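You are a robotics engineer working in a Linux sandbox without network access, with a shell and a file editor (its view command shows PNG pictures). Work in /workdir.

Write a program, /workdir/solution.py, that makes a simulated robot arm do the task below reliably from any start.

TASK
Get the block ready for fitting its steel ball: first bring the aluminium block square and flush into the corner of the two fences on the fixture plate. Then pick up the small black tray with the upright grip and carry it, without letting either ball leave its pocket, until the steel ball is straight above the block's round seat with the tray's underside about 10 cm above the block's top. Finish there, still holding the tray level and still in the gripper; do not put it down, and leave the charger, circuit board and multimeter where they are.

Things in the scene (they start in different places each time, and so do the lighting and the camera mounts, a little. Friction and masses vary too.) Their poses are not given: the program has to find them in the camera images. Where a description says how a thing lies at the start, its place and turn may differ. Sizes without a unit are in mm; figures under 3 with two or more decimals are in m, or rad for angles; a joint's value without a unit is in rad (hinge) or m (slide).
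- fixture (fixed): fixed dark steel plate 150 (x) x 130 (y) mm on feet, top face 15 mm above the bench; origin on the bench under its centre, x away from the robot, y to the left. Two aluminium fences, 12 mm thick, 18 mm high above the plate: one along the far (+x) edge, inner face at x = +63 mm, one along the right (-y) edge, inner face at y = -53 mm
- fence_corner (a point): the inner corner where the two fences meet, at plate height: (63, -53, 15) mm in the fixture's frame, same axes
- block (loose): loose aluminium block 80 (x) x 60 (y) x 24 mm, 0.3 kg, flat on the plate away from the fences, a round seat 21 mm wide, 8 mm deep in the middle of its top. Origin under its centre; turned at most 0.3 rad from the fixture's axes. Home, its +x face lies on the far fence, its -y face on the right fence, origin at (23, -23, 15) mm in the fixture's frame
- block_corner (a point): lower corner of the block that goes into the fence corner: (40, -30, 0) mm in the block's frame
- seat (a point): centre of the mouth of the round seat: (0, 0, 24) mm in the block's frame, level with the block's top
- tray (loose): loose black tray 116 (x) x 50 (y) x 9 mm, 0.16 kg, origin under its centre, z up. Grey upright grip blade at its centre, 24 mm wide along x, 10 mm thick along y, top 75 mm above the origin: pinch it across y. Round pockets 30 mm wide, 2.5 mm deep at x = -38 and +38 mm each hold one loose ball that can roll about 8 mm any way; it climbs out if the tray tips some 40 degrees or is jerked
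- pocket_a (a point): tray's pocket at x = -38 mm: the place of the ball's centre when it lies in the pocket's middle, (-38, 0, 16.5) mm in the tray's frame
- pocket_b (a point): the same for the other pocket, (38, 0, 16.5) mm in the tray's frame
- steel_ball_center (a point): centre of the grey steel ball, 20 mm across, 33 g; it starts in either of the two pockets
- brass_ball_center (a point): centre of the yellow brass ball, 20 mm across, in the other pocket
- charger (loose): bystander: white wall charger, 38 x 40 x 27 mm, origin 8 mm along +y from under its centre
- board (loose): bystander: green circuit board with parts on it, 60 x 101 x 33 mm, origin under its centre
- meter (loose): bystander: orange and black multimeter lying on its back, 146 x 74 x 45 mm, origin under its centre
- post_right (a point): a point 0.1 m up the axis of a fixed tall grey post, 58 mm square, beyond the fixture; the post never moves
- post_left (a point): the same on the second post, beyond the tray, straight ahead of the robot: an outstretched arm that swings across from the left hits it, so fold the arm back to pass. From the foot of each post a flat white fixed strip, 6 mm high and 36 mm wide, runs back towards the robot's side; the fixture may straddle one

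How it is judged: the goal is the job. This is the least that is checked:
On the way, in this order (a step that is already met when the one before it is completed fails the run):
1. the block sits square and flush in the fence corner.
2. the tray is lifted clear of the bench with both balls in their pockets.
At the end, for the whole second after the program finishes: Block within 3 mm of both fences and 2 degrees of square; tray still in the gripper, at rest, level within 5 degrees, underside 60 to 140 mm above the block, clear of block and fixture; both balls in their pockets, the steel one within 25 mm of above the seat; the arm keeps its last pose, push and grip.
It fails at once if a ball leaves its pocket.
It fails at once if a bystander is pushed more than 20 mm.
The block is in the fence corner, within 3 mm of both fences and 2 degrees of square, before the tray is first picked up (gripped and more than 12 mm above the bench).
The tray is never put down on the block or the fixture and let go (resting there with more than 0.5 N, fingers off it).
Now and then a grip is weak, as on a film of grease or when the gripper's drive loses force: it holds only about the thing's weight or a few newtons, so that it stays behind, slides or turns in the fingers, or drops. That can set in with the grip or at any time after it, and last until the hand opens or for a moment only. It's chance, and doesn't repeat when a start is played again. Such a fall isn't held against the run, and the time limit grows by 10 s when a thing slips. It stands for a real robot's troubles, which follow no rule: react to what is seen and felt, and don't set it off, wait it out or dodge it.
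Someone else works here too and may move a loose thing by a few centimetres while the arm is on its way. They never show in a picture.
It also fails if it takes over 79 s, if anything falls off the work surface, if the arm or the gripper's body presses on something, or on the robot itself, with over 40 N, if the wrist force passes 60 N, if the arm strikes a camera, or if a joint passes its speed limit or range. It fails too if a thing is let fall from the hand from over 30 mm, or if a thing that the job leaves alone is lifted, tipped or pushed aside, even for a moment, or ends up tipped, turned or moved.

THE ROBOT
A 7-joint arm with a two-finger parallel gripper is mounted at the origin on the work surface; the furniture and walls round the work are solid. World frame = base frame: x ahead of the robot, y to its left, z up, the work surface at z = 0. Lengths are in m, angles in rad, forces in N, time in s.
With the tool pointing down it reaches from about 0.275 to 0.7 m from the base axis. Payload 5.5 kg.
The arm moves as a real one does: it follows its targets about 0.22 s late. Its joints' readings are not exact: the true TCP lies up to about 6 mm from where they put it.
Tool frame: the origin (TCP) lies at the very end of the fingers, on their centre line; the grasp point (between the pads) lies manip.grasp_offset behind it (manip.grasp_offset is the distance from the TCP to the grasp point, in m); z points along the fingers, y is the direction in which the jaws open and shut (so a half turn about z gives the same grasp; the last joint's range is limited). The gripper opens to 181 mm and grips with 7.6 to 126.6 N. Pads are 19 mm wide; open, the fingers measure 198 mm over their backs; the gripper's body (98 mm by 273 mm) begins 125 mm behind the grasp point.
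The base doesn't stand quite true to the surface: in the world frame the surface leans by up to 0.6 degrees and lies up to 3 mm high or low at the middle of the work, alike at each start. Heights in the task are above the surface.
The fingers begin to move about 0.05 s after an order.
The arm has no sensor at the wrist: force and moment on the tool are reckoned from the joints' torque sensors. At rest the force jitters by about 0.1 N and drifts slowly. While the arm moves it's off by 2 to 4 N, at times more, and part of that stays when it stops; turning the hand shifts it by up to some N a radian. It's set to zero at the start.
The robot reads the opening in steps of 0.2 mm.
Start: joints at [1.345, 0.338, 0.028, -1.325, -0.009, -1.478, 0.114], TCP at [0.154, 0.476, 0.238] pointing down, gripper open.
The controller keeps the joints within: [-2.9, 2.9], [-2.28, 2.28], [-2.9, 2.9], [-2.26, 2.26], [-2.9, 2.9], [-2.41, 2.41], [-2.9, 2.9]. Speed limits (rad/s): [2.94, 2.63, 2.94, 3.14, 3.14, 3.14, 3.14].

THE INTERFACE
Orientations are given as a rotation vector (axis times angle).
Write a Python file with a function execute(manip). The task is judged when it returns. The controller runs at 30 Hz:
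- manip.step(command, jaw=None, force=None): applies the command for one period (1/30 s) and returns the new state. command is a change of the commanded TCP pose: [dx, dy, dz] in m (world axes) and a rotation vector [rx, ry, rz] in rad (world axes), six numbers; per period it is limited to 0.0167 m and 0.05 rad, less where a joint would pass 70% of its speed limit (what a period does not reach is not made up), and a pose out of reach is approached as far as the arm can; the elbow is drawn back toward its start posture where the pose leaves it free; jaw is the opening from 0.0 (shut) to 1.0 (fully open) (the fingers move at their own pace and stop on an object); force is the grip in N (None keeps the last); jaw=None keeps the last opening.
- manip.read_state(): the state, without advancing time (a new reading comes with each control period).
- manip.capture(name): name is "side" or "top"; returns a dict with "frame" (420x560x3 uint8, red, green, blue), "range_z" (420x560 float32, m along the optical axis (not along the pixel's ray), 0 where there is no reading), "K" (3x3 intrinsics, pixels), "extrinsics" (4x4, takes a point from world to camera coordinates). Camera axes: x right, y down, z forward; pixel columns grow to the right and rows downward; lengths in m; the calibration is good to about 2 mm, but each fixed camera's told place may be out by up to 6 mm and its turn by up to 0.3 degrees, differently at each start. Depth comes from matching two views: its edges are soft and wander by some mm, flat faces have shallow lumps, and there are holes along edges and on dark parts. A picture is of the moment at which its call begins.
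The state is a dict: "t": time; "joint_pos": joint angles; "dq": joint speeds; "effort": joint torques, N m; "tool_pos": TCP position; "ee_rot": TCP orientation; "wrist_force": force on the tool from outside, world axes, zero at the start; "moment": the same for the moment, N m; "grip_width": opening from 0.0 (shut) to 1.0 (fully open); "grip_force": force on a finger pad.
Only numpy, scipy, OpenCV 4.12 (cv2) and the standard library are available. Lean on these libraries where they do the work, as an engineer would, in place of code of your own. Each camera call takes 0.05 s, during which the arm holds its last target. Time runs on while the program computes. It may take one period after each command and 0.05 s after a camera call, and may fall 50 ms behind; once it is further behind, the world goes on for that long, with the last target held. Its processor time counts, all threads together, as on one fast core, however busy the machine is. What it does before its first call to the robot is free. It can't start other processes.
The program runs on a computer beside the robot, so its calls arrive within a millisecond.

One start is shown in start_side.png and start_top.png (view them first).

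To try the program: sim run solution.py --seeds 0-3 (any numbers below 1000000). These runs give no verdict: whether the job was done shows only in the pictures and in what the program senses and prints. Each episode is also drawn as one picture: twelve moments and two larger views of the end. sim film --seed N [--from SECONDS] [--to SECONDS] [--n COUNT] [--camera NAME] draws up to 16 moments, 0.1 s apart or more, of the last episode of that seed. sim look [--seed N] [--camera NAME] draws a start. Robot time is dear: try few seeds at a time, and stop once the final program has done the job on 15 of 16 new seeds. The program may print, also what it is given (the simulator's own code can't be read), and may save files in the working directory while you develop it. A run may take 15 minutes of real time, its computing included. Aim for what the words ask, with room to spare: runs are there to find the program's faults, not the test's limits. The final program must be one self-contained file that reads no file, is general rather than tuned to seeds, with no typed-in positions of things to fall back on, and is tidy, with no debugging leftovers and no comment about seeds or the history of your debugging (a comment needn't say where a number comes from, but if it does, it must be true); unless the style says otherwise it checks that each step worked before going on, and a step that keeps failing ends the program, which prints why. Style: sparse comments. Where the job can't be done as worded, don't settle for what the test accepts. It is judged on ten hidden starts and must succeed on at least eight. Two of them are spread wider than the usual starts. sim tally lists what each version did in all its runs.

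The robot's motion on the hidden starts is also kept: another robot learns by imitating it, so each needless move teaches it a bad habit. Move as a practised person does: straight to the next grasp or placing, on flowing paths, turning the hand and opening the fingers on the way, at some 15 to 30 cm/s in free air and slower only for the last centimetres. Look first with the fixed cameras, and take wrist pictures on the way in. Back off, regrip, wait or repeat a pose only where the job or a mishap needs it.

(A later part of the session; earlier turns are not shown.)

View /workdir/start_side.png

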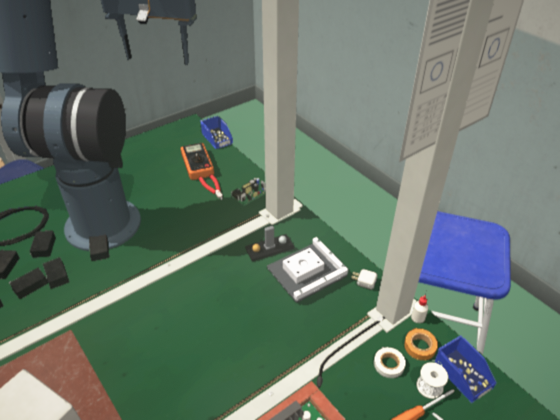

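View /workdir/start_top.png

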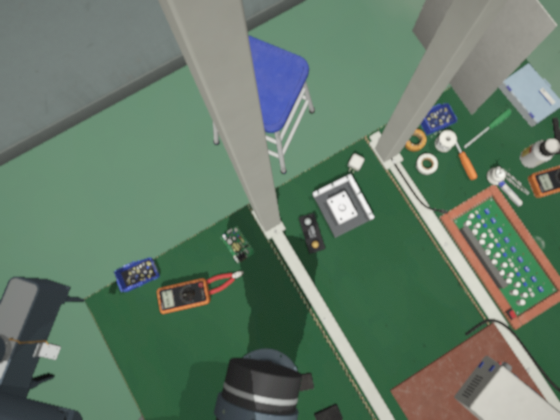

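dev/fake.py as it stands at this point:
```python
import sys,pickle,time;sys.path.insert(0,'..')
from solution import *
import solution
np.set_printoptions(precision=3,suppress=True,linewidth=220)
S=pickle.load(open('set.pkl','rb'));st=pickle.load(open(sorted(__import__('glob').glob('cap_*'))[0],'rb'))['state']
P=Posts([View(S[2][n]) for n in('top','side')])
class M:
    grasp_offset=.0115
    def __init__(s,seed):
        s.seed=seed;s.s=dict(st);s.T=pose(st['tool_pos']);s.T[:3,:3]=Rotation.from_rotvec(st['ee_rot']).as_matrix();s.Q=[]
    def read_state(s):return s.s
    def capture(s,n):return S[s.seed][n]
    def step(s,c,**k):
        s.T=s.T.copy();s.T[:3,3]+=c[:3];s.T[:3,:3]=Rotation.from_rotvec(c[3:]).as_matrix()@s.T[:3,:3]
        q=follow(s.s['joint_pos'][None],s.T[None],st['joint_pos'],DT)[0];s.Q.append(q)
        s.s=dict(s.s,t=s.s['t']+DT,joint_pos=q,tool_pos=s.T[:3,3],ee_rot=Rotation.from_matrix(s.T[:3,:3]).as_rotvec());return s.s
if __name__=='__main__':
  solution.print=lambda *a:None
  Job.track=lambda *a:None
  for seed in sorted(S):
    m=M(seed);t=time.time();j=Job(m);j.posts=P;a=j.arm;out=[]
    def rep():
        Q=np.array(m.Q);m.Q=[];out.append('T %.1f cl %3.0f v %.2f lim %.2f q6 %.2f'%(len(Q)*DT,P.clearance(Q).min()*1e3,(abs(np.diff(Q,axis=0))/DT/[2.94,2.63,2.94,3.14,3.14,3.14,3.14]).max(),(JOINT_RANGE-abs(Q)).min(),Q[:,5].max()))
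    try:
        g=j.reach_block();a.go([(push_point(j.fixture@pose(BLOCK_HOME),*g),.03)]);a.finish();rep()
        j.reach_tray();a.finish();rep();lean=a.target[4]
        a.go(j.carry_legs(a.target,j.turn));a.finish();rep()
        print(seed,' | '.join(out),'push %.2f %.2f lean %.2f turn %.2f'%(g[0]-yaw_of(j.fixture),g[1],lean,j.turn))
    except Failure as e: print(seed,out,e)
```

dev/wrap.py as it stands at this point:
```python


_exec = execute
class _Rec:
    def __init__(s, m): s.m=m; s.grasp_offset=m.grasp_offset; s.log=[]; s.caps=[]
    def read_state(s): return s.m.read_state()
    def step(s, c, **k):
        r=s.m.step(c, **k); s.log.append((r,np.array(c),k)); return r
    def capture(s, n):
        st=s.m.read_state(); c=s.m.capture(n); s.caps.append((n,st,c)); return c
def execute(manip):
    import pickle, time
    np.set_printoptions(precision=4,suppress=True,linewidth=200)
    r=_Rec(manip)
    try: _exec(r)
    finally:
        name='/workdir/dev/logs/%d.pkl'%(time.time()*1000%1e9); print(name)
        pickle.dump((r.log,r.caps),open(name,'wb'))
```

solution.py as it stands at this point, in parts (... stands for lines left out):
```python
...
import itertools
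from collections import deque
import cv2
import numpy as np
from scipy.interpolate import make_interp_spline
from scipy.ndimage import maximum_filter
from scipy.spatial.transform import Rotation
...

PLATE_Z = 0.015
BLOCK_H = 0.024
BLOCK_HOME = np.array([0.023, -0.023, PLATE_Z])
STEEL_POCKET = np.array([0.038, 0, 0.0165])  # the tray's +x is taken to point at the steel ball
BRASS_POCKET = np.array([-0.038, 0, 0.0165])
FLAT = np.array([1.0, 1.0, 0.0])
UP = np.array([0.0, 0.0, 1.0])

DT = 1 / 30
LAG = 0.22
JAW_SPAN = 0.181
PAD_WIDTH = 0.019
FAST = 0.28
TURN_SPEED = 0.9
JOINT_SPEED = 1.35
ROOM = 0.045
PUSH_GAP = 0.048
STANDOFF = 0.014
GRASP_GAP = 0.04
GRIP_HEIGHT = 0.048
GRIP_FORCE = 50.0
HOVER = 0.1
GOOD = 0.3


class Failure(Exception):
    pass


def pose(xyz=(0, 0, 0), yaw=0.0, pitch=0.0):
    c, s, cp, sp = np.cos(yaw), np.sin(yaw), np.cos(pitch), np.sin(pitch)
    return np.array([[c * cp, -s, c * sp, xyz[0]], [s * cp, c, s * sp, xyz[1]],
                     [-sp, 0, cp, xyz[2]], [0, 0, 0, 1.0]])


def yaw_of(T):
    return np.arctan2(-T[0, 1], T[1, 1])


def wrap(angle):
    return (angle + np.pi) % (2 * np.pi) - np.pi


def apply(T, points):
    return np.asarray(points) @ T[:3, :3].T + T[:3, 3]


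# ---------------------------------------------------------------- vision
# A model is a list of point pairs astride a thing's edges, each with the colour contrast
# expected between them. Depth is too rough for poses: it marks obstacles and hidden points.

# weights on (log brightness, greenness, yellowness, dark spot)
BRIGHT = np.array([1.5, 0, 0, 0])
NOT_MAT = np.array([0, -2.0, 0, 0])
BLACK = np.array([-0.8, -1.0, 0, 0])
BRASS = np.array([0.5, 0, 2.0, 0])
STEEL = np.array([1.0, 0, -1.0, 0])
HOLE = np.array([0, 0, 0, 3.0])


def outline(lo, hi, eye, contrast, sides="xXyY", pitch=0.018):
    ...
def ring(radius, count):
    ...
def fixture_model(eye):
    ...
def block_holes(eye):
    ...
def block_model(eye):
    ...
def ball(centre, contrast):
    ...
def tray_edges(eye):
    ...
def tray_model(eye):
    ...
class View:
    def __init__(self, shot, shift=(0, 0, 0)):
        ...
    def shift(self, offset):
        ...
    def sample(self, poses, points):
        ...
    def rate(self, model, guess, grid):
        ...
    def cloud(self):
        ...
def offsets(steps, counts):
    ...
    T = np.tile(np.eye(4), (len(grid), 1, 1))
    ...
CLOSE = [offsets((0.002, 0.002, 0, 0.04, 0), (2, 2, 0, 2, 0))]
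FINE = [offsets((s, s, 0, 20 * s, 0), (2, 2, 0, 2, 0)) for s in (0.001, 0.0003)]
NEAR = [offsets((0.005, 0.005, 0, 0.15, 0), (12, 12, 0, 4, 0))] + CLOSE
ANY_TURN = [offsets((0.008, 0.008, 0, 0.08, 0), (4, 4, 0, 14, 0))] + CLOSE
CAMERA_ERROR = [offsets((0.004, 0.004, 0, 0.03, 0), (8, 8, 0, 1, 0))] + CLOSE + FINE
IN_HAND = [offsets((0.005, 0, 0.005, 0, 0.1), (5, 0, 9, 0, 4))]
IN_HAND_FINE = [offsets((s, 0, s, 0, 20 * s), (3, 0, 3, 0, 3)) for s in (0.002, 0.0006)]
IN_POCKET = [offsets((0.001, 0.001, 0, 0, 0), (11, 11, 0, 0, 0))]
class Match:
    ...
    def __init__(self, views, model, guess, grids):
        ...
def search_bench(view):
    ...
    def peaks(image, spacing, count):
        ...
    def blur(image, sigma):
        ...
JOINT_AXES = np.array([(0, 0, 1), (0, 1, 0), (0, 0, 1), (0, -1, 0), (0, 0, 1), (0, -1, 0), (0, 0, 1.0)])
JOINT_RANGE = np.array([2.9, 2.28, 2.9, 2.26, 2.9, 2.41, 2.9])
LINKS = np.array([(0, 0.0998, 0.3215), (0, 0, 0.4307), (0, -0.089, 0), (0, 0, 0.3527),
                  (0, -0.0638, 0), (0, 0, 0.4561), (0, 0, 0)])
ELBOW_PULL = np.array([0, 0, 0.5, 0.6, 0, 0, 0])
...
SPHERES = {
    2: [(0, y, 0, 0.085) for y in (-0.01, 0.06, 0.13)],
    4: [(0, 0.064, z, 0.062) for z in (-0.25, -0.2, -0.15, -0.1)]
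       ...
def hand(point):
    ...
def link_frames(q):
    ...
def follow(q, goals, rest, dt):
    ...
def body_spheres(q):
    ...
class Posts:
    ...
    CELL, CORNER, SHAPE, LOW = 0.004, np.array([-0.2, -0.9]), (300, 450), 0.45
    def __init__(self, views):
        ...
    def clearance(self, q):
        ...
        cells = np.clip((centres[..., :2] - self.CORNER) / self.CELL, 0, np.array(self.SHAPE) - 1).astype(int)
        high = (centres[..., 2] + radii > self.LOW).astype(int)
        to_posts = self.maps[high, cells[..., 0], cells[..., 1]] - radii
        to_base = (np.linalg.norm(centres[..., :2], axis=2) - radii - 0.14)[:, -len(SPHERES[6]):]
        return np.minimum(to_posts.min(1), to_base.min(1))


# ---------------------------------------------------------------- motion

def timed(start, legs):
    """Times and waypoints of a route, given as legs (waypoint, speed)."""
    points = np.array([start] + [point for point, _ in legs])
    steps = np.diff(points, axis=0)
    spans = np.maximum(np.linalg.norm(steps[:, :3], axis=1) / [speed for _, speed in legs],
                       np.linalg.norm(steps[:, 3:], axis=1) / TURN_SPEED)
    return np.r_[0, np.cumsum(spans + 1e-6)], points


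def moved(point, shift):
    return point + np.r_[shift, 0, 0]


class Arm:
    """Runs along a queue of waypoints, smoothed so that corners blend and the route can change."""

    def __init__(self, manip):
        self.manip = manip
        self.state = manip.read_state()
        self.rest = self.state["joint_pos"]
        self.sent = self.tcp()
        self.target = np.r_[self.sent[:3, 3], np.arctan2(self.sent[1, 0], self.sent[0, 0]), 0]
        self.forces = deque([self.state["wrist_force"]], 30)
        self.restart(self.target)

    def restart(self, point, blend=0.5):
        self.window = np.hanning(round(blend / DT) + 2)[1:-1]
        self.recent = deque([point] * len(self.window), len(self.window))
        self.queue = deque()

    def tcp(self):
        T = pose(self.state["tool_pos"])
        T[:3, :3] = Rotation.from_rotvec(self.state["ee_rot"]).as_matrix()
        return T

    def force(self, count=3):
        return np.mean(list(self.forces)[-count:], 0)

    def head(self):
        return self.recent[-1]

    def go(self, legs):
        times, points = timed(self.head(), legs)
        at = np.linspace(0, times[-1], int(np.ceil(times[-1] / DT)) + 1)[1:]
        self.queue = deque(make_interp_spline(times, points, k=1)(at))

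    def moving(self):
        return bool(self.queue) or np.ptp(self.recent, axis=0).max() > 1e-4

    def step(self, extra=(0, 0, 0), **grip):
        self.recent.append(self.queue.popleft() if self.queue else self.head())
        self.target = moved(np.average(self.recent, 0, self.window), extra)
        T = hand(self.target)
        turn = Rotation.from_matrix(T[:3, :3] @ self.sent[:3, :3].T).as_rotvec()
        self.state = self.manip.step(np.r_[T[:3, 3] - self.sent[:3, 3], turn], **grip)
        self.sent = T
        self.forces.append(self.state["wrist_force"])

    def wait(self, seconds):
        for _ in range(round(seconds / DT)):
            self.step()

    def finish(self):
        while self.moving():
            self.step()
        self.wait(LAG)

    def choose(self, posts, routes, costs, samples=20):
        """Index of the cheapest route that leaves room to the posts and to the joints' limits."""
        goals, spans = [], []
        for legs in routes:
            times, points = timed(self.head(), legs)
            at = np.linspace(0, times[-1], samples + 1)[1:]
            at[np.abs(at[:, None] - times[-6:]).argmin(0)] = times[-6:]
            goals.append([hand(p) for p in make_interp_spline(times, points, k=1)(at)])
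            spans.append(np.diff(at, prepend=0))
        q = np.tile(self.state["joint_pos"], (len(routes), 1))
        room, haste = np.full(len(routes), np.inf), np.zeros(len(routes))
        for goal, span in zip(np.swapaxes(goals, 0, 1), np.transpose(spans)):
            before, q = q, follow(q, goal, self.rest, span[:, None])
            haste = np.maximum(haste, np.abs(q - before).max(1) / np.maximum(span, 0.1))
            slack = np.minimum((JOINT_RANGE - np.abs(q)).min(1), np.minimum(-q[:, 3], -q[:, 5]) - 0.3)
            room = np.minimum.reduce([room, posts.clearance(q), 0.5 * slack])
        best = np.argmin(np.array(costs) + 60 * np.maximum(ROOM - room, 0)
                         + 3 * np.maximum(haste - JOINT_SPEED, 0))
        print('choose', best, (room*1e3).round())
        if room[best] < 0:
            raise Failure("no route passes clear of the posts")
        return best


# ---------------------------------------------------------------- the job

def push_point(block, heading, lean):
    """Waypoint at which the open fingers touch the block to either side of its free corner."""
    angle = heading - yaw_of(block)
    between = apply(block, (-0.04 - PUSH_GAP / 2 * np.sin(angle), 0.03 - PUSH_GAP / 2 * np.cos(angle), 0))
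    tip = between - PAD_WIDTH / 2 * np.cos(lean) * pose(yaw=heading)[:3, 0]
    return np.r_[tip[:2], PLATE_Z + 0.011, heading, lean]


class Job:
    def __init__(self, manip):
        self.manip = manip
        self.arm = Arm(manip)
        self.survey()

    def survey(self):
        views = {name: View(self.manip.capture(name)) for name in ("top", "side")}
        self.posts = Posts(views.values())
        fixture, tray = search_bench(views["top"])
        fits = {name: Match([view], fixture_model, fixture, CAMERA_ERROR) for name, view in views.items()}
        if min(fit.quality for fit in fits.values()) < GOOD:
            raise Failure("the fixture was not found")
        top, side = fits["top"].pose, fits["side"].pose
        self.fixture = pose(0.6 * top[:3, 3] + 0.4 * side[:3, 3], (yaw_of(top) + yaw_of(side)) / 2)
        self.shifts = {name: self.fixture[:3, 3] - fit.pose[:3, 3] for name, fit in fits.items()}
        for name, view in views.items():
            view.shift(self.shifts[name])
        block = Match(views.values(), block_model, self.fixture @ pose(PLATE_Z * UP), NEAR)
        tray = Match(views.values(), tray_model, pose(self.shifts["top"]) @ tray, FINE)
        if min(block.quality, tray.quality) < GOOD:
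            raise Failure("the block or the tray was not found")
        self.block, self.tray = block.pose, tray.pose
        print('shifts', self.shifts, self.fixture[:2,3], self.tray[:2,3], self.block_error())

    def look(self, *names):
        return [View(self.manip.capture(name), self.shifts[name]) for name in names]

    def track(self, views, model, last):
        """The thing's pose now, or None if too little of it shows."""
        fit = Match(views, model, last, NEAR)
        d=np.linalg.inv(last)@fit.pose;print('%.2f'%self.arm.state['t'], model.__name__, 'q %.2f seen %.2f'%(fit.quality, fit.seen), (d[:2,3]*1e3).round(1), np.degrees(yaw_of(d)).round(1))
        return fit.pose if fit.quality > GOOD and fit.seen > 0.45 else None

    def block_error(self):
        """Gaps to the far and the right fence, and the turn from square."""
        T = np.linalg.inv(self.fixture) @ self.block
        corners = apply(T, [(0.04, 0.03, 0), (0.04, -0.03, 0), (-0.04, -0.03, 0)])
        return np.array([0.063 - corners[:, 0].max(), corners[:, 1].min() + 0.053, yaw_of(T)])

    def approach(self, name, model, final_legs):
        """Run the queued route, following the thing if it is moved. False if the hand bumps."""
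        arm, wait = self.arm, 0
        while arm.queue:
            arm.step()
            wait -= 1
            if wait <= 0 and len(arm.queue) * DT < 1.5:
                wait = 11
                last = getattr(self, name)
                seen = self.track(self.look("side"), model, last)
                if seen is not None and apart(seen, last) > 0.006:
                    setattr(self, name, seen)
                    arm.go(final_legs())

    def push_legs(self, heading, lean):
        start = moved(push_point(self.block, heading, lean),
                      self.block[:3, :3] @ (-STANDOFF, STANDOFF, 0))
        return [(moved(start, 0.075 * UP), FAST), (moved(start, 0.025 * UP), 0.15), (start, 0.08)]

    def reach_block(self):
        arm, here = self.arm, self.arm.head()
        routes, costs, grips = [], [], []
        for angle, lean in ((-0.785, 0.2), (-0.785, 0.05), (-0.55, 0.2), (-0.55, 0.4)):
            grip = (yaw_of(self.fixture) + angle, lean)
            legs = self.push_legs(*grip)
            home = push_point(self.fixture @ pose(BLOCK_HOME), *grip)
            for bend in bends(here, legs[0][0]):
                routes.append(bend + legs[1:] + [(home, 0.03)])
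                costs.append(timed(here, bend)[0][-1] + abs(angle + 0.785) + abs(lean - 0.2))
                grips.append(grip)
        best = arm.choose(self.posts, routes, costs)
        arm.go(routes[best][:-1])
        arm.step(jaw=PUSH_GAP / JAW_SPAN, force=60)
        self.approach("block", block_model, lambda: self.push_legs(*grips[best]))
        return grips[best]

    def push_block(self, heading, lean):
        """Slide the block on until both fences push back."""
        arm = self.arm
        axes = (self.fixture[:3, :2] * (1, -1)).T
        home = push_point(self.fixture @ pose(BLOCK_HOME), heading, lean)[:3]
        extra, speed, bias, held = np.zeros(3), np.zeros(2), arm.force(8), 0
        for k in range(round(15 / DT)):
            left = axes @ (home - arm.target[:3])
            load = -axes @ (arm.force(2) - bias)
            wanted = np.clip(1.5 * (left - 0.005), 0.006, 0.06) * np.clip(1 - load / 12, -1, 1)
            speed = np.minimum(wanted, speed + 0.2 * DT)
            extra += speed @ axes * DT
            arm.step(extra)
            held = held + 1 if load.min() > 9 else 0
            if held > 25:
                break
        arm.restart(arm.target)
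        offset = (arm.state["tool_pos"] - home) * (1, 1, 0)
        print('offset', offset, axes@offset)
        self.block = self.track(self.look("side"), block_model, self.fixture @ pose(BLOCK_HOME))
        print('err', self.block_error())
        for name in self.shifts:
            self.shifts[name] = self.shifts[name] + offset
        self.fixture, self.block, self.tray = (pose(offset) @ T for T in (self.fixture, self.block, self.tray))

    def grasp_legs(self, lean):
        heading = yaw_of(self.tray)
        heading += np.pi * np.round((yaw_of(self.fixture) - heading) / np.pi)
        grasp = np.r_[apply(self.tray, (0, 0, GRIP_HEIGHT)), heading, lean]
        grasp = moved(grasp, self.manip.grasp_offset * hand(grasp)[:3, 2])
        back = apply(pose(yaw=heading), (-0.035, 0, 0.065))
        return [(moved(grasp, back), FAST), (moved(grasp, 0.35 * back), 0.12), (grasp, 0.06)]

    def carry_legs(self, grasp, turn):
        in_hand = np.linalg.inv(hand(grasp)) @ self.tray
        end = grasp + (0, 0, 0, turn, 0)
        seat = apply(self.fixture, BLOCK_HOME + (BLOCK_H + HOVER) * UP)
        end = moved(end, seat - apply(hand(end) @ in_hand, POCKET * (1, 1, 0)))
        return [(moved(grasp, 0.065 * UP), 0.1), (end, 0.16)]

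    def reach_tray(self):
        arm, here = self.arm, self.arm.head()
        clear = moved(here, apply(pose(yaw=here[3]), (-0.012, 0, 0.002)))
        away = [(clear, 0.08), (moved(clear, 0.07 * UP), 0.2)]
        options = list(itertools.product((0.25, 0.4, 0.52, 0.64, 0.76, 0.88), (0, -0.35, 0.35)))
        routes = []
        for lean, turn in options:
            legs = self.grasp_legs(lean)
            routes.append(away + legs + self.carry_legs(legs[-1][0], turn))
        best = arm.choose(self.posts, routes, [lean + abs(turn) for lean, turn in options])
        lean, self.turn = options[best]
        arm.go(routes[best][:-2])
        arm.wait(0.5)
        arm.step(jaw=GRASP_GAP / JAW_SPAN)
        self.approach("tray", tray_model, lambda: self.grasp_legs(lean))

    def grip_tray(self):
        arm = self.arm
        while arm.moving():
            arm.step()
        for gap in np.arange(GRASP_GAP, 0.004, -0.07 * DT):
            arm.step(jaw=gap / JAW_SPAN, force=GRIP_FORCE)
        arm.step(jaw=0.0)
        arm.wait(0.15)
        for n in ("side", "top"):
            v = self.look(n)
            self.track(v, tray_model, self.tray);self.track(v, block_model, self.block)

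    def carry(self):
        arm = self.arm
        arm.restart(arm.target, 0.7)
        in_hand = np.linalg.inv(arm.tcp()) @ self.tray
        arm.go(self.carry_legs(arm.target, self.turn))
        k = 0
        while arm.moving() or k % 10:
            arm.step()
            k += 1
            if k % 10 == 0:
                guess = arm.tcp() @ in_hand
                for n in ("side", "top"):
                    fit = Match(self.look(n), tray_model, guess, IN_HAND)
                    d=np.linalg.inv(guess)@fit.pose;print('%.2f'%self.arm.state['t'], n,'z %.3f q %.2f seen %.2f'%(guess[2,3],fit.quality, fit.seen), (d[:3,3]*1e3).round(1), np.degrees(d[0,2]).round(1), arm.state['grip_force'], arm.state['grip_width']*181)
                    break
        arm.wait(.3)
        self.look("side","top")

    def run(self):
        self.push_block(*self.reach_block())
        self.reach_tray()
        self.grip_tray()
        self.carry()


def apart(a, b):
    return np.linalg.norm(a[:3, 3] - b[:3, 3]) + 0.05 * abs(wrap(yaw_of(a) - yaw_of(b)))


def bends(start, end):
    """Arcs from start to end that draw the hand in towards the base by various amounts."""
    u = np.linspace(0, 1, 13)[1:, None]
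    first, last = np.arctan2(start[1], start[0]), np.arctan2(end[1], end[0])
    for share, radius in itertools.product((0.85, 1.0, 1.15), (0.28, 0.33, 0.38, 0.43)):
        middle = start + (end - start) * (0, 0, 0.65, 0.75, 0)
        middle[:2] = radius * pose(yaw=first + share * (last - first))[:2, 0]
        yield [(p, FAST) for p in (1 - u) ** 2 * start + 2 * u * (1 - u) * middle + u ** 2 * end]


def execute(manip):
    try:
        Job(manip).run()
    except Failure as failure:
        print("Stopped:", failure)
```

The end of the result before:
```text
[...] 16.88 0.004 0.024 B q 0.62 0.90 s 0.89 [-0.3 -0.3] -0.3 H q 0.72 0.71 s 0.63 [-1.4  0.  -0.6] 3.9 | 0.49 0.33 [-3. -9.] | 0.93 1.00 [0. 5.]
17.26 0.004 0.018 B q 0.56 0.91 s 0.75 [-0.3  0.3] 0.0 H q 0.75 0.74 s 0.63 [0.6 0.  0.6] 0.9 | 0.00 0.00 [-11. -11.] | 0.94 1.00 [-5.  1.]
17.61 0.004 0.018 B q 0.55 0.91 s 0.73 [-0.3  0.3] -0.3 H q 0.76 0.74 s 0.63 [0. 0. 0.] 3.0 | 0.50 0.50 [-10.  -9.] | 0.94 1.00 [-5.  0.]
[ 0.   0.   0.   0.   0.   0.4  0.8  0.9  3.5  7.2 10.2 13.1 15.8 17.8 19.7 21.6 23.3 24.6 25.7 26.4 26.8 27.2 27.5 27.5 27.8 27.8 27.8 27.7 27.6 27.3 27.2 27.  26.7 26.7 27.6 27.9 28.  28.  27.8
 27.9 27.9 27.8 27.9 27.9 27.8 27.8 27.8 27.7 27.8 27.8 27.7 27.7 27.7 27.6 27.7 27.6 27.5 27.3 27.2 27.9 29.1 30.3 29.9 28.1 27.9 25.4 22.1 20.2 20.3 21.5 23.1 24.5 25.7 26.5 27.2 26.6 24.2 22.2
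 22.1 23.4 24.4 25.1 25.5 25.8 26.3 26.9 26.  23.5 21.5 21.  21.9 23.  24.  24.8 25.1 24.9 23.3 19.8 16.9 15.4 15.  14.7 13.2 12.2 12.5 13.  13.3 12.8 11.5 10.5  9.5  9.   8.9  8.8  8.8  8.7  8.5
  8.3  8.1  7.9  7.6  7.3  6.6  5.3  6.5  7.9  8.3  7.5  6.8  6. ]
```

```bash
cd /workdir; python3 - <<'E'
s=open('solution.py').read()
a=s.index("# ---------------------------------------------------------------- motion")
new='''# ---------------------------------------------------------------- motion

def timed(start, legs):
    """Times and waypoints of a route given as legs (waypoint, speed)."""
    points = np.array([start] + [point for point, _ in legs])
    steps = np.diff(points, axis=0)
    spans = np.maximum(np.linalg.norm(steps[:, :3], axis=1) / [speed for _, speed in legs],
                       np.linalg.norm(steps[:, 3:], axis=1) / TURN_SPEED)
    return np.r_[0, np.cumsum(spans + 1e-6)], points


def moved(point, shift):
    return point + np.r_[shift, 0, 0]


def at_height(point, z):
    return moved(point, (z - point[2]) * UP)


def arcs(start, end):
    """The straight way from start to end, and arcs that draw the hand in towards the base."""
    yield [(end, FAST)]
    u = np.linspace(0, 1, 13)[1:, None]
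    first, last = np.arctan2(start[1], start[0]), np.arctan2(end[1], end[0])
    for share, radius in itertools.product((0.85, 1.0), (0.28, 0.33, 0.38, 0.43)):
        middle = start + (end - start) * (0, 0, 0.65, 0.75, 0)
        middle[:2] = radius * pose(yaw=first + share * (last - first))[:2, 0]
        yield [(p, FAST) for p in (1 - u) ** 2 * start + 2 * u * (1 - u) * middle + u ** 2 * end]


class Arm:
    """Runs along a queue of waypoints, smoothed so that corners blend and the route can change."""

    def __init__(self, manip):
        self.manip = manip
        self.state = manip.read_state()
        self.rest = self.state["joint_pos"]
        self.sent = self.tcp()
        self.target = np.r_[self.sent[:3, 3], np.arctan2(self.sent[1, 0], self.sent[0, 0]), 0]
        self.trail = deque([self.target] * 30, 30)
        self.forces = deque([self.state["wrist_force"]] * 15, 15)
        self.restart(self.target)

    def restart(self, point, blend=0.5):
        self.window = np.hanning(round(blend / DT) + 2)[1:-1]
        self.recent = deque([point] * len(self.window), len(self.window))
        self.queue = deque()

    def tcp(self):
        T = pose(self.state["tool_pos"])
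        T[:3, :3] = Rotation.from_rotvec(self.state["ee_rot"]).as_matrix()
        return T

    def gap(self):
        return self.state["grip_width"] * JAW_SPAN

    def force(self, count):
        return np.mean(list(self.forces)[-count:], 0)

    def head(self):
        return self.recent[-1]

    def go(self, legs, stretch=1.0):
        times, points = timed(self.head(), legs)
        at = np.linspace(0, times[-1], int(np.ceil(times[-1] * stretch / DT)) + 1)[1:]
        self.queue = deque(make_interp_spline(times, points, k=1)(at))

    def moving(self):
        return bool(self.queue) or np.ptp(self.recent, axis=0).max() > 1e-4

    def step(self, extra=(0, 0, 0), periods=1, gap=None, force=None):
        for _ in range(periods):
            self.recent.append(self.queue.popleft() if self.queue else self.head())
        change = moved(np.average(self.recent, 0, self.window), extra) - self.target
        excess = max(1, np.linalg.norm(change[:3]) / 0.016, np.linalg.norm(change[3:]) / 0.048)
        self.target = self.target + change / excess
        T = hand(self.target)
        turn = Rotation.from_matrix(T[:3, :3] @ self.sent[:3, :3].T).as_rotvec()
        self.state = self.manip.step(np.r_[T[:3, 3] - self.sent[:3, 3], turn],
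                                     None if gap is None else gap / JAW_SPAN, force)
        self.sent = T
        self.trail.append(self.target)
        self.forces.append(self.state["wrist_force"])

    def capture(self, name):
        # a capture holds the target, so get ahead first where the joints have speed to spare
        if self.moving() and np.abs(self.state["dq"]).max() < 0.7:
            self.step(periods=2)
        self.state = self.manip.read_state()
        return self.manip.capture(name)

    def wait(self, seconds):
        for _ in range(round(seconds / DT)):
            self.step()

    def finish(self):
        while self.moving():
            self.step()

    def check_bump(self):
        if np.linalg.norm(self.force(2) - np.median(self.forces, 0)) > BUMP_FORCE:
            self.restart(self.trail[-12])
            self.go([(self.trail[0], 0.15)])
            self.finish()
            self.wait(LAG)
            self.sent = self.tcp()
            raise Retry("the hand bumped into something")

    def choose(self, posts, routes, costs, samples=20):
        """The cheapest route with room to posts and joint limits, and how much to slow it."""
        goals, spans = [], []
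        for legs in routes:
            times, points = timed(self.head(), legs)
            at = np.sort(np.r_[np.linspace(0, times[-1], samples - 2)[1:-1], times[-4:]])
            goals.append([hand(p) for p in make_interp_spline(times, points, k=1)(at)])
            spans.append(np.diff(at, prepend=0))
        q = np.tile(self.state["joint_pos"], (len(routes), 1))
        q = follow(q, hand(self.head())[None], self.rest, 0)
        room, stretch = np.full(len(routes), np.inf), np.ones(len(routes))
        for goal, span in zip(np.swapaxes(goals, 0, 1), np.transpose(spans)):
            before, q = q, follow(q, goal, self.rest, span[:, None])
            stretch = np.maximum(stretch, np.abs(q - before).max(1) / np.maximum(span, 0.1) / JOINT_SPEED)
            slack = np.minimum((JOINT_RANGE - np.abs(q)).min(1), -q[:, [3, 5]].max(1) - 0.3)
            room = np.minimum.reduce([room, posts.clearance(q), 0.5 * slack])
        best = np.argmin(costs + stretch + 3000 * np.maximum(ROOM - room, 0) ** 2)
        print('choose', best, room[best].round(3), stretch[best].round(2))  #D
        if room[best] < -0.005:
            raise Failure("no route passes clear of the posts")
        return best, stretch[best]


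# ---------------------------------------------------------------- the job

def apart(a, b):
    return np.linalg.norm(a[:3, 3] - b[:3, 3]) + 0.05 * abs(wrap(yaw_of(a) - yaw_of(b)))


class Job:
    """Poses of things are kept as the cameras see them; self.offset takes them to the arm's readings."""

    def __init__(self, manip):
        self.arm = Arm(manip)
        self.grasp_offset = manip.grasp_offset
        self.offset = np.zeros(3)
        self.survey()

    def survey(self):
        views = {name: View(self.arm.capture(name)) for name in ("top", "side")}
        self.posts = Posts(views.values())
        fixture, tray = search_bench(views["top"])
        fits = {name: Match([view], fixture_model, fixture, CAMERA_ERROR) for name, view in views.items()}
        if not all(fit.good for fit in fits.values()):
            raise Failure("the fixture was not found")
        top, side = fits["top"].pose, fits["side"].pose
        self.fixture = pose(0.6 * top[:3, 3] + 0.4 * side[:3, 3], (yaw_of(top) + yaw_of(side)) / 2)
        self.home = self.fixture @ pose(BLOCK_HOME)
        self.shifts = {name: self.fixture[:3, 3] - fit.pose[:3, 3] for name, fit in fits.items()}
        for name, view in views.items():
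            view.shift(self.shifts[name])
        self.block, self.tray = self.fixture @ pose(PLATE_Z * UP), pose(self.shifts["top"]) @ tray
        if not (self.find_block(views.values()) and self.find_tray(views.values())):
            raise Failure("the block or the tray was not found")
        print('shifts', self.shifts, self.fixture[:2,3], self.tray[:2,3])  #D

    def look(self, *names):
        return [View(self.arm.capture(name), self.shifts[name]) for name in names]

    def find_block(self, views):
        rough = Match(views, block_model, self.block, NEAR)
        fine = Match(views, block_holes, rough.pose, FINE)
        found = rough.good and fine.quality > 0.5 and fine.seen > 0.6
        d=np.linalg.inv(self.home)@fine.pose;print('%.2f'%self.arm.state['t'], 'B q %.2f %.2f seen %.2f moved %.1f'%(rough.quality, fine.quality, fine.seen, apart(fine.pose,self.block)*1e3), (d[:2,3]*1e3).round(1), np.degrees(yaw_of(d)).round(1))  #D
        if found:
            self.block = fine.pose
        return found

    def find_tray(self, views):
        rough = Match(views, tray_model, self.tray, NEAR)
        fine = Match(views, tray_edges, rough.pose, FINE)
        found = rough.good and rough.quality > 0.38
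        d=np.linalg.inv(self.tray)@fine.pose;print('%.2f'%self.arm.state['t'], 'T q %.2f %.2f seen %.2f'%(rough.quality, fine.quality, fine.seen), (d[:2,3]*1e3).round(1), np.degrees(yaw_of(d)).round(1))  #D
        if found:
            self.tray = fine.pose
        return found

    def block_is_home(self):
        T = np.linalg.inv(self.home) @ self.block
        return T[0, 3] > -0.003 and T[1, 3] < 0.003 and abs(yaw_of(T)) < np.radians(2)

    def rise(self):
        head = self.arm.head()
        return [(at_height(head, CLEAR_Z), 0.2)] if head[2] < CLEAR_Z - 0.02 else []

    # ---- the block

    def push_point(self, block, heading, lean):
        """Waypoint at which the open fingers touch the block to either side of its free corner."""
        angle, half = heading - yaw_of(block), PUSH_GAP / 2
        between = apply(block, (-0.04 - half * np.sin(angle), 0.03 - half * np.cos(angle), PUSH_HEIGHT))
        tip = between - PAD_WIDTH / 2 * np.cos(lean) * pose(yaw=heading)[:3, 0]
        return np.r_[tip + self.offset, heading, lean]

    def head_for_block(self):
        rise, options, routes, costs = self.rise(), [], [], []
        here = rise[-1][0] if rise else self.arm.head()
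        for angle, lean in ((-0.785, 0.2), (-0.785, 0.05), (-0.55, 0.2), (-0.55, 0.4)):
            stance = (yaw_of(self.fixture) + angle, lean)
            start = self.push_point(self.block @ pose((-STANDOFF, STANDOFF, 0)), *stance)
            for arc in arcs(here, at_height(start, CLEAR_Z)):
                routes.append(rise + arc + [(moved(start, 0.025 * UP), 0.16), (start, 0.08),
                                            (self.push_point(self.home, *stance), 0.03)])
                costs.append(timed(here, arc)[0][-1] + abs(angle + 0.785) + abs(lean - 0.2))
                options.append(stance)
        best, stretch = self.arm.choose(self.posts, routes, costs)
        self.arm.go(routes[best][:-1], stretch)
        return options[best]

    def reach_block(self):
        arm = self.arm
        stance, aimed = self.head_for_block(), self.block
        while arm.queue:
            arm.step(gap=PUSH_GAP, force=GRIP_FORCE)
            arm.check_bump()
            if len(arm.queue) in LOOK_AT:
                self.find_block(self.look("side"))
                if apart(self.block, aimed) > 0.004:
                    stance, aimed = self.head_for_block(), self.block
        return stance

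    def push_block(self, stance):
        """Slide the block on until both fences stop it, which also shows the arm where they are."""
        arm = self.arm
        axes = (self.fixture[:3, :2] * (1, -1)).T
        goal = self.push_point(self.home, *stance)[:3]
        travel, speed, bias = np.zeros(2), np.zeros(2), arm.force(8)
        places, stopped = deque(maxlen=5), False
        for _ in range(round(10 / DT)):
            left = axes @ (goal - arm.target[:3])
            load = -axes @ (arm.force(2) - bias)
            places.append(axes @ arm.state["tool_pos"])
            stopped = len(places) == 5 and load.min() > 6 and np.ptp(places, axis=0).max() < 0.0004
            if stopped or np.linalg.norm(arm.force(1) - bias) > 35 or left.min() < -0.025:
                break
            wanted = np.clip(2 * (left - 0.006), 0.01, 0.06) * np.clip(1 - load / PUSH_FORCE, -1, 1)
            speed = np.minimum(wanted, speed + 0.25 * DT)
            travel += speed * DT
            arm.step((travel - GIVE * np.maximum(load - 3, 0)) @ axes)
        felt = (arm.state["tool_pos"] - goal) * FLAT
        back = -pose(yaw=stance[0])[:3, 0]
        contact = np.r_[arm.state["tool_pos"], stance]
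        arm.restart(moved(contact, 0.002 * back))
        arm.go([(moved(contact, 0.012 * back + 0.003 * UP), 0.1)])
        while arm.queue:
            arm.step()
        print('%.2f'%arm.state['t'],'felt', axes@felt, load, stopped)  #D
        self.block = self.home
        if not stopped:
            self.block = pose(felt) @ self.home
            self.step_away()
            raise Retry("the fences did not stop the block")
        self.offset = self.offset + felt

    def step_away(self):
        self.arm.go(self.rise() or [(self.arm.head(), FAST)])
        self.arm.finish()
        views = self.look("side", "top")
        self.find_block(views)
        self.find_tray(views)

    # ---- the tray

    def grasp_legs(self, lean):
        heading = yaw_of(self.tray)
        heading += np.pi * np.round((yaw_of(self.fixture) - heading) / np.pi)
        grasp = np.r_[apply(self.tray, GRIP_HEIGHT * UP) + self.offset, heading, lean]
        grasp = moved(grasp, self.grasp_offset * hand(grasp)[:3, 2])
        back = apply(pose(yaw=heading), (-0.035, 0, CLEAR_Z - grasp[2]))
        return [(moved(grasp, back), FAST), (moved(grasp, 0.35 * back), 0.14), (grasp, 0.07)]

    def above_seat(self):
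        return apply(self.home, (BLOCK_H + HOVER) * UP)

    def carry_legs(self, grasp, turn):
        in_hand = np.linalg.inv(hand(grasp)) @ pose(self.offset) @ self.tray
        end = grasp + (0, 0, 0, turn, 0)
        end = moved(end, self.above_seat() + self.offset - apply(hand(end) @ in_hand, STEEL_POCKET * FLAT))
        return [(moved(grasp, LIFT * UP), 0.1), (end, 0.17)]

    def head_for_tray(self):
        options = list(itertools.product((0.25, 0.4, 0.52, 0.64, 0.76, 0.88), (0, -0.35, 0.35)))
        routes = []
        for lean, turn in options:
            legs = self.grasp_legs(lean)
            routes.append(self.rise() + legs + self.carry_legs(legs[-1][0], turn))
        best, stretch = self.arm.choose(self.posts, routes, [lean + abs(turn) for lean, turn in options])
        self.arm.go(routes[best][:-2], stretch)
        return routes[best][-2:]

    def reach_tray(self):
        """Bring the open fingers round the blade, watching both tray and block on the way."""
        arm = self.arm
        carry, aimed = self.head_for_tray(), self.tray
        while arm.moving():
            arm.step(gap=GRASP_GAP if arm.state["tool_pos"][2] > 0.06 else None)
            arm.check_bump()
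            if len(arm.queue) in LOOK_AT or not arm.moving():
                views = self.look("side")
                block_seen = self.find_block(views)
                if block_seen and not self.block_is_home():
                    self.offset = np.zeros(3)
                    raise Retry("the block is not in the corner")
                self.find_tray(views) or self.find_tray(self.look("top"))
                if apart(self.tray, aimed) > 0.006:
                    carry, aimed = self.head_for_tray(), self.tray
        return carry

    def gripping(self):
        return abs(self.arm.gap() - BLADE) < 0.004 and self.arm.state["grip_force"] > GRIP_FORCE / 2

    def move_jaws(self, start, end):
        for gap in np.linspace(start, end, round(abs(end - start) / 0.07 / DT) + 2)[1:]:
            self.arm.step(gap=gap, force=GRIP_FORCE)

    def release(self):
        self.move_jaws(self.arm.gap(), GRASP_GAP)
        self.arm.wait(0.1)

    def grip_tray(self):
        self.move_jaws(GRASP_GAP, 0)
        if not self.gripping():
            print('grip', self.arm.gap(), self.arm.state['grip_force'])  #D
            self.release()
            raise Retry("the fingers did not get a firm hold of the blade")
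        self.find_tray(self.look("side"))
        self.in_hand = np.linalg.inv(self.arm.tcp()) @ self.tray

    def see_held_tray(self, *names):
        """The tray's pose, how far it has slid down and turned in the fingers, and the views."""
        views = self.look(*names)
        held = self.arm.tcp() @ self.in_hand
        rough = Match(views, tray_model, held, IN_HAND)
        seen = Match(views, tray_edges, rough.pose, IN_HAND_FINE).pose if rough.good else held
        change = np.linalg.inv(held) @ seen
        print('%.2f'%self.arm.state['t'], 'H z %.3f q %.2f seen %.2f'%(held[2,3],rough.quality, rough.seen), (change[:3,3]*1e3).round(1), np.degrees(change[0,2]).round(1), '%.1f %.1f'%(self.arm.state['grip_force'], self.arm.gap()*1e3))  #D
        return seen, -change[2, 3], np.arcsin(change[0, 2]), views

    def carry(self, legs, grasp):
        """Move the tray along the legs; if it slips, put it back for a fresh grip."""
        arm = self.arm
        arm.go(legs)
        while arm.moving():
            for _ in range(8):
                arm.step()
                if not self.gripping():
                    self.put_back(grasp, "the grip on the tray gave way")
            _, slide, turn, _ = self.see_held_tray("side")
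            if slide > MAX_SLIDE or abs(turn) > MAX_TURN:
                self.put_back(grasp, "the tray slipped in the fingers")

    def put_back(self, grasp, why):
        """Set the tray down where it stood and let go, or find it if it has left the fingers."""
        arm = self.arm
        print('%.2f'%arm.state['t'], 'put back', why, arm.gap(), arm.state['grip_force'])  #D
        for stage in range(3):
            if arm.gap() < BLADE / 2:
                break
            seen, slide, turn, _ = self.see_held_tray("side")
            down = grasp + (0, 0, slide, 0, np.clip(turn, -0.2, 0.2))
            lowest = seen[2, 3] - 0.058 * abs(turn)
            away = np.linalg.norm(arm.head()[:2] - grasp[:2]) > 0.015
            if away:
                arm.go([(moved(down, LIFT * UP), 0.17)])
            elif lowest > 0.004:
                arm.go([(moved(down, min(0.015, lowest) * UP), 0.12), (down, 0.05)])
            else:
                arm.restart(np.r_[arm.state["tool_pos"], arm.target[3:]])
                break
            while (arm.queue if away else arm.moving()) and arm.gap() > BLADE / 2:
                arm.step()
        if arm.gap() < BLADE / 2:
            self.tray = pose((arm.tcp() @ self.in_hand)[:3, 3] * FLAT, yaw_of(arm.tcp() @ self.in_hand))
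            arm.queue.clear()
        arm.finish()
        self.release()
        arm.restart(arm.target)
        views = self.look("side", "top")
        if not self.find_tray(views):
            self.tray = search_bench(views[0])[1]
            if not self.find_tray(views):
                raise Failure(why + ", and the tray is not to be seen upright on the bench")
        raise Retry(why)

    def hold_over_seat(self, grasp):
        for _ in range(TRIES):
            self.arm.wait(LAG)
            tray, slide, turn, views = self.see_held_tray("side", "top")
            if not self.gripping() or slide > MAX_SLIDE or abs(turn) > MAX_TURN:
                self.put_back(grasp, "the tray slipped in the fingers")
            if self.find_block(views[:1]) and apart(self.block, self.home) > 0.007:
                self.put_back(grasp, "the block has left the corner")
            steel, brass = (Match(views, lambda eye: ball(*kind), tray, IN_POCKET)
                            for kind in ((STEEL_POCKET, STEEL), (BRASS_POCKET, BRASS)))
            if any(fit.seen > 0.8 and not fit.good for fit in (steel, brass)):
                raise Failure("a ball is not in its pocket")
            ball_frame = steel.pose if steel.seen > 0.8 else tray
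            miss = (self.above_seat() - apply(ball_frame, STEEL_POCKET)) * FLAT
            print('balls', steel.quality, steel.seen, brass.quality, brass.seen, 'miss', miss, (self.above_seat() - apply(tray, STEEL_POCKET)))  #D
            if np.linalg.norm(miss) < SEAT_RADIUS:
                return
            self.carry([(moved(self.arm.head(), miss), 0.03)], grasp)
        raise Failure("the steel ball does not come to rest above the seat")

    def attempt(self):
        if not self.block_is_home():
            self.push_block(self.reach_block())
        legs = self.reach_tray()
        self.grip_tray()
        grasp = self.arm.target
        self.arm.restart(grasp, blend=0.7)
        self.carry(legs, grasp)
        self.hold_over_seat(grasp)


def execute(manip):
    try:
        job = Job(manip)
        for _ in range(TRIES):
            try:
                job.attempt()
                print("Done: the block is in the corner and the steel ball is above its seat.")
                return
            except Retry as trouble:
                print("Trying again:", trouble)
        raise Failure("the job failed %d times over" % TRIES)
    except Failure as failure:
        print("Stopped:", failure)
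'''
s=s[:a]+new
a=s.index("PLATE_Z =");b=s.index("def pose(")
s=s[:a]+'''UP = np.array([0.0, 0.0, 1.0])
FLAT = np.array([1.0, 1.0, 0.0])

PLATE_Z = 0.015
BLOCK_H = 0.024
BLOCK_HOME = np.array([0.023, -0.023, PLATE_Z])
SEAT_RADIUS = 0.0105
BLADE = 0.01
STEEL_POCKET = np.array([0.038, 0, 0.0165])  # the tray's +x is taken to point at the steel ball
BRASS_POCKET = np.array([-0.038, 0, 0.0165])

DT = 1 / 30
LAG = 0.22
JAW_SPAN = 0.181
PAD_WIDTH = 0.019

FAST = 0.28
TURN_SPEED = 0.9
JOINT_SPEED = 1.45
ROOM = 0.05
CLEAR_Z = 0.1  # fingertips pass over the tray's blade
BUMP_FORCE = 14.0
LOOK_AT = (36, 20, 4)  # periods before the end of an approach
TRIES = 6

PUSH_GAP = 0.048
PUSH_HEIGHT = 0.011
STANDOFF = 0.014
PUSH_FORCE = 12.0
GIVE = 0.00015  # m per N

GRASP_GAP = 0.04
GRIP_HEIGHT = 0.048
GRIP_FORCE = 60.0
LIFT = 0.065
HOVER = 0.1
MAX_SLIDE = 0.008
MAX_TURN = 0.12


class Failure(Exception):
    """The job cannot go on."""


class Retry(Exception):
    """A step went wrong, and the hand is empty and free to try again."""


'''+s[b:]
open('dev/sol.py','w').write(s)
E
cat > dev/mk.sh <<'E'
cd /workdir; grep -v '#D$' dev/sol.py > solution.py; cat dev/sol.py dev/wrap.py > dev/run.py
E
sed -i 's/def step(s, c, \*\*k):/def step(s, c, jaw=None, force=None):\n        k=dict(jaw=jaw,force=force)/' dev/wrap.py; sh dev/mk.sh; cd dev; python3 - <<'E'
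s=open('fake.py').read()
s=s.replace("def step(s,c,**k)","def step(s,c,*a,**k)").replace("  Job.track=lambda *a:None\n","")
s=s.replace("g=j.reach_block();a.go([(push_point(j.fixture@pose(BLOCK_HOME),*g),.03)])","g=j.reach_block();a.go([(j.push_point(j.home,*g),.03)])").replace("j.reach_tray();a.finish()","L=j.head_for_tray();a.finish()").replace("j.carry_legs(a.target,j.turn)","L").replace("j.turn","L[1][0][3]-L[0][0][3]")
open('fake.py','w').write(s)
E
OMP_NUM_THREADS=1 python3 fake.py > f.txt; wc -l f.txt; for k in "7 -r" "18 -r" 5 16 "3 -r" "14 -r" 27; do sort -n -k$k f.txt | head -4;echo; done
```

```text
104 f.txt
99 T 6.1 cl  45 v 0.81 lim 0.25 q6 -0.78 | T 2.3 cl  50 v 0.17 lim 0.25 q6 -0.61 | T 2.4 cl  50 v 0.14 lim 0.25 q6 -0.61 push -0.79 0.20 lean 0.40 turn 0.00
57 T 6.1 cl  46 v 0.81 lim 0.23 q6 -0.71 | T 2.7 cl  45 v 0.47 lim 0.26 q6 -0.71 | T 2.4 cl  45 v 0.14 lim 0.26 q6 -0.71 push -0.79 0.20 lean 0.64 turn 0.00
26 T 6.1 cl  46 v 0.81 lim 0.23 q6 -0.76 | T 2.4 cl  44 v 0.50 lim 0.21 q6 -0.64 | T 2.7 cl  44 v 0.14 lim 0.22 q6 -0.64 push -0.79 0.20 lean 0.64 turn 0.00
89 T 6.4 cl  35 v 0.80 lim 0.19 q6 -0.44 | T 2.5 cl  50 v 0.47 lim 0.33 q6 -0.49 | T 2.6 cl  61 v 0.21 lim 0.33 q6 -0.81 push -0.55 0.40 lean 0.40 turn -0.35

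78 T 5.9 cl  58 v 0.72 lim 0.25 q6 -0.71 | T 3.6 cl  24 v 0.51 lim 0.06 q6 -0.60 | T 2.7 cl  24 v 0.15 lim 0.08 q6 -0.81 push -0.79 0.20 lean 0.88 turn 0.00
11 T 6.3 cl  52 v 0.59 lim 0.22 q6 -0.58 | T 4.3 cl  45 v 0.51 lim 0.13 q6 -0.50 | T 2.4 cl  45 v 0.13 lim 0.19 q6 -0.82 push -0.79 0.20 lean 0.88 turn 0.00
98 T 6.4 cl  50 v 0.75 lim 0.24 q6 -0.71 | T 3.5 cl  33 v 0.50 lim 0.17 q6 -0.64 | T 2.4 cl  33 v 0.14 lim 0.18 q6 -0.86 push -0.55 0.20 lean 0.88 turn 0.00
76 T 6.5 cl  60 v 0.72 lim 0.27 q6 -0.76 | T 3.2 cl  40 v 0.50 lim 0.15 q6 -0.68 | T 2.6 cl  40 v 0.14 lim 0.17 q6 -0.84 push -0.79 0.20 lean 0.88 turn 0.00

0 T 6.6 cl  28 v 0.57 lim 0.29 q6 -0.79 | T 2.7 cl  48 v 0.32 lim 0.56 q6 -0.84 | T 2.5 cl  48 v 0.19 lim 0.56 q6 -0.85 push -0.79 0.20 lean 0.40 turn 0.00
13 T 6.7 cl  30 v 0.67 lim 0.25 q6 -0.72 | T 3.4 cl  48 v 0.48 lim 0.35 q6 -0.64 | T 2.1 cl  50 v 0.17 lim 0.38 q6 -0.80 push -0.79 0.20 lean 0.76 turn 0.00
17 T 6.6 cl  30 v 0.52 lim 0.31 q6 -0.82 | T 2.4 cl  43 v 0.36 lim 0.35 q6 -0.66 | T 2.6 cl  55 v 0.18 lim 0.35 q6 -0.66 push -0.79 0.20 lean 0.40 turn 0.00
14 T 6.4 cl  32 v 0.55 lim 0.34 q6 -0.87 | T 2.3 cl  78 v 0.21 lim 0.42 q6 -0.75 | T 2.5 cl  62 v 0.23 lim 0.42 q6 -0.75 push -0.55 0.40 lean 0.25 turn 0.00

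107 T 6.2 cl  47 v 0.58 lim 0.25 q6 -0.83 | T 2.7 cl  21 v 0.46 lim 0.10 q6 -0.51 | T 2.8 cl  21 v 0.18 lim 0.11 q6 -0.51 push -0.79 0.20 lean 0.64 turn 0.00
78 T 5.9 cl  58 v 0.72 lim 0.25 q6 -0.71 | T 3.6 cl  24 v 0.51 lim 0.06 q6 -0.60 | T 2.7 cl  24 v 0.15 lim 0.08 q6 -0.81 push -0.79 0.20 lean 0.88 turn 0.00
41 T 6.2 cl  57 v 0.71 lim 0.22 q6 -0.74 | T 2.3 cl  27 v 0.46 lim 0.14 q6 -0.45 | T 2.4 cl  27 v 0.14 lim 0.14 q6 -0.45 push -0.79 0.20 lean 0.52 turn 0.00
40 T 6.2 cl  57 v 0.70 lim 0.19 q6 -0.67 | T 2.7 cl  30 v 0.45 lim 0.10 q6 -0.41 | T 2.3 cl  27 v 0.16 lim 0.11 q6 -0.41 push -0.79 0.20 lean 0.52 turn 0.00

45 T 6.9 cl  60 v 0.61 lim 0.29 q6 -0.77 | T 3.0 cl  44 v 0.24 lim 0.45 q6 -0.80 | T 3.1 cl  44 v 0.20 lim 0.45 q6 -0.87 push -0.79 0.20 lean 0.25 turn 0.00
81 T 6.7 cl  60 v 0.60 lim 0.29 q6 -0.71 | T 2.5 cl  67 v 0.29 lim 0.62 q6 -0.71 | T 2.3 cl  47 v 0.22 lim 0.63 q6 -0.91 push -0.55 0.40 lean 0.52 turn 0.00
31 T 6.7 cl  44 v 0.60 lim 0.30 q6 -0.78 | T 2.5 cl  51 v 0.48 lim 0.27 q6 -0.70 | T 2.7 cl  51 v 0.16 lim 0.28 q6 -0.70 push -0.79 0.20 lean 0.64 turn 0.00
27 T 6.7 cl  52 v 0.69 lim 0.23 q6 -0.74 | T 2.8 cl  68 v 0.34 lim 0.43 q6 -0.79 | T 2.6 cl  80 v 0.20 lim 0.43 q6 -0.86 push -0.79 0.20 lean 0.40 turn 0.00

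11 T 6.3 cl  52 v 0.59 lim 0.22 q6 -0.58 | T 4.3 cl  45 v 0.51 lim 0.13 q6 -0.50 | T 2.4 cl  45 v 0.13 lim 0.19 q6 -0.82 push -0.79 0.20 lean 0.88 turn 0.00
50 T 5.9 cl  62 v 0.69 lim 0.17 q6 -0.66 | T 4.0 cl  35 v 0.49 lim 0.13 q6 -0.57 | T 2.3 cl  35 v 0.13 lim 0.15 q6 -0.84 push -0.79 0.20 lean 0.88 turn 0.00
61 T 6.2 cl  59 v 0.70 lim 0.27 q6 -0.68 | T 3.7 cl  50 v 0.49 lim 0.20 q6 -0.60 | T 2.3 cl  50 v 0.12 lim 0.24 q6 -0.82 push -0.79 0.20 lean 0.88 turn 0.00
86 T 6.2 cl  48 v 0.65 lim 0.22 q6 -0.62 | T 3.6 cl  52 v 0.49 lim 0.23 q6 -0.63 | T 2.6 cl  52 v 0.11 lim 0.33 q6 -0.89 push -0.79 0.20 lean 0.88 turn 0.00

107 T 6.2 cl  47 v 0.58 lim 0.25 q6 -0.83 | T 2.7 cl  21 v 0.46 lim 0.10 q6 -0.51 | T 2.8 cl  21 v 0.18 lim 0.11 q6 -0.51 push -0.79 0.20 lean 0.64 turn 0.00
78 T 5.9 cl  58 v 0.72 lim 0.25 q6 -0.71 | T 3.6 cl  24 v 0.51 lim 0.06 q6 -0.60 | T 2.7 cl  24 v 0.15 lim 0.08 q6 -0.81 push -0.79 0.20 lean 0.88 turn 0.00
40 T 6.2 cl  57 v 0.70 lim 0.19 q6 -0.67 | T 2.7 cl  30 v 0.45 lim 0.10 q6 -0.41 | T 2.3 cl  27 v 0.16 lim 0.11 q6 -0.41 push -0.79 0.20 lean 0.52 turn 0.00
41 T 6.2 cl  57 v 0.71 lim 0.22 q6 -0.74 | T 2.3 cl  27 v 0.46 lim 0.14 q6 -0.45 | T 2.4 cl  27 v 0.14 lim 0.14 q6 -0.45 push -0.79 0.20 lean 0.52 turn 0.00
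```

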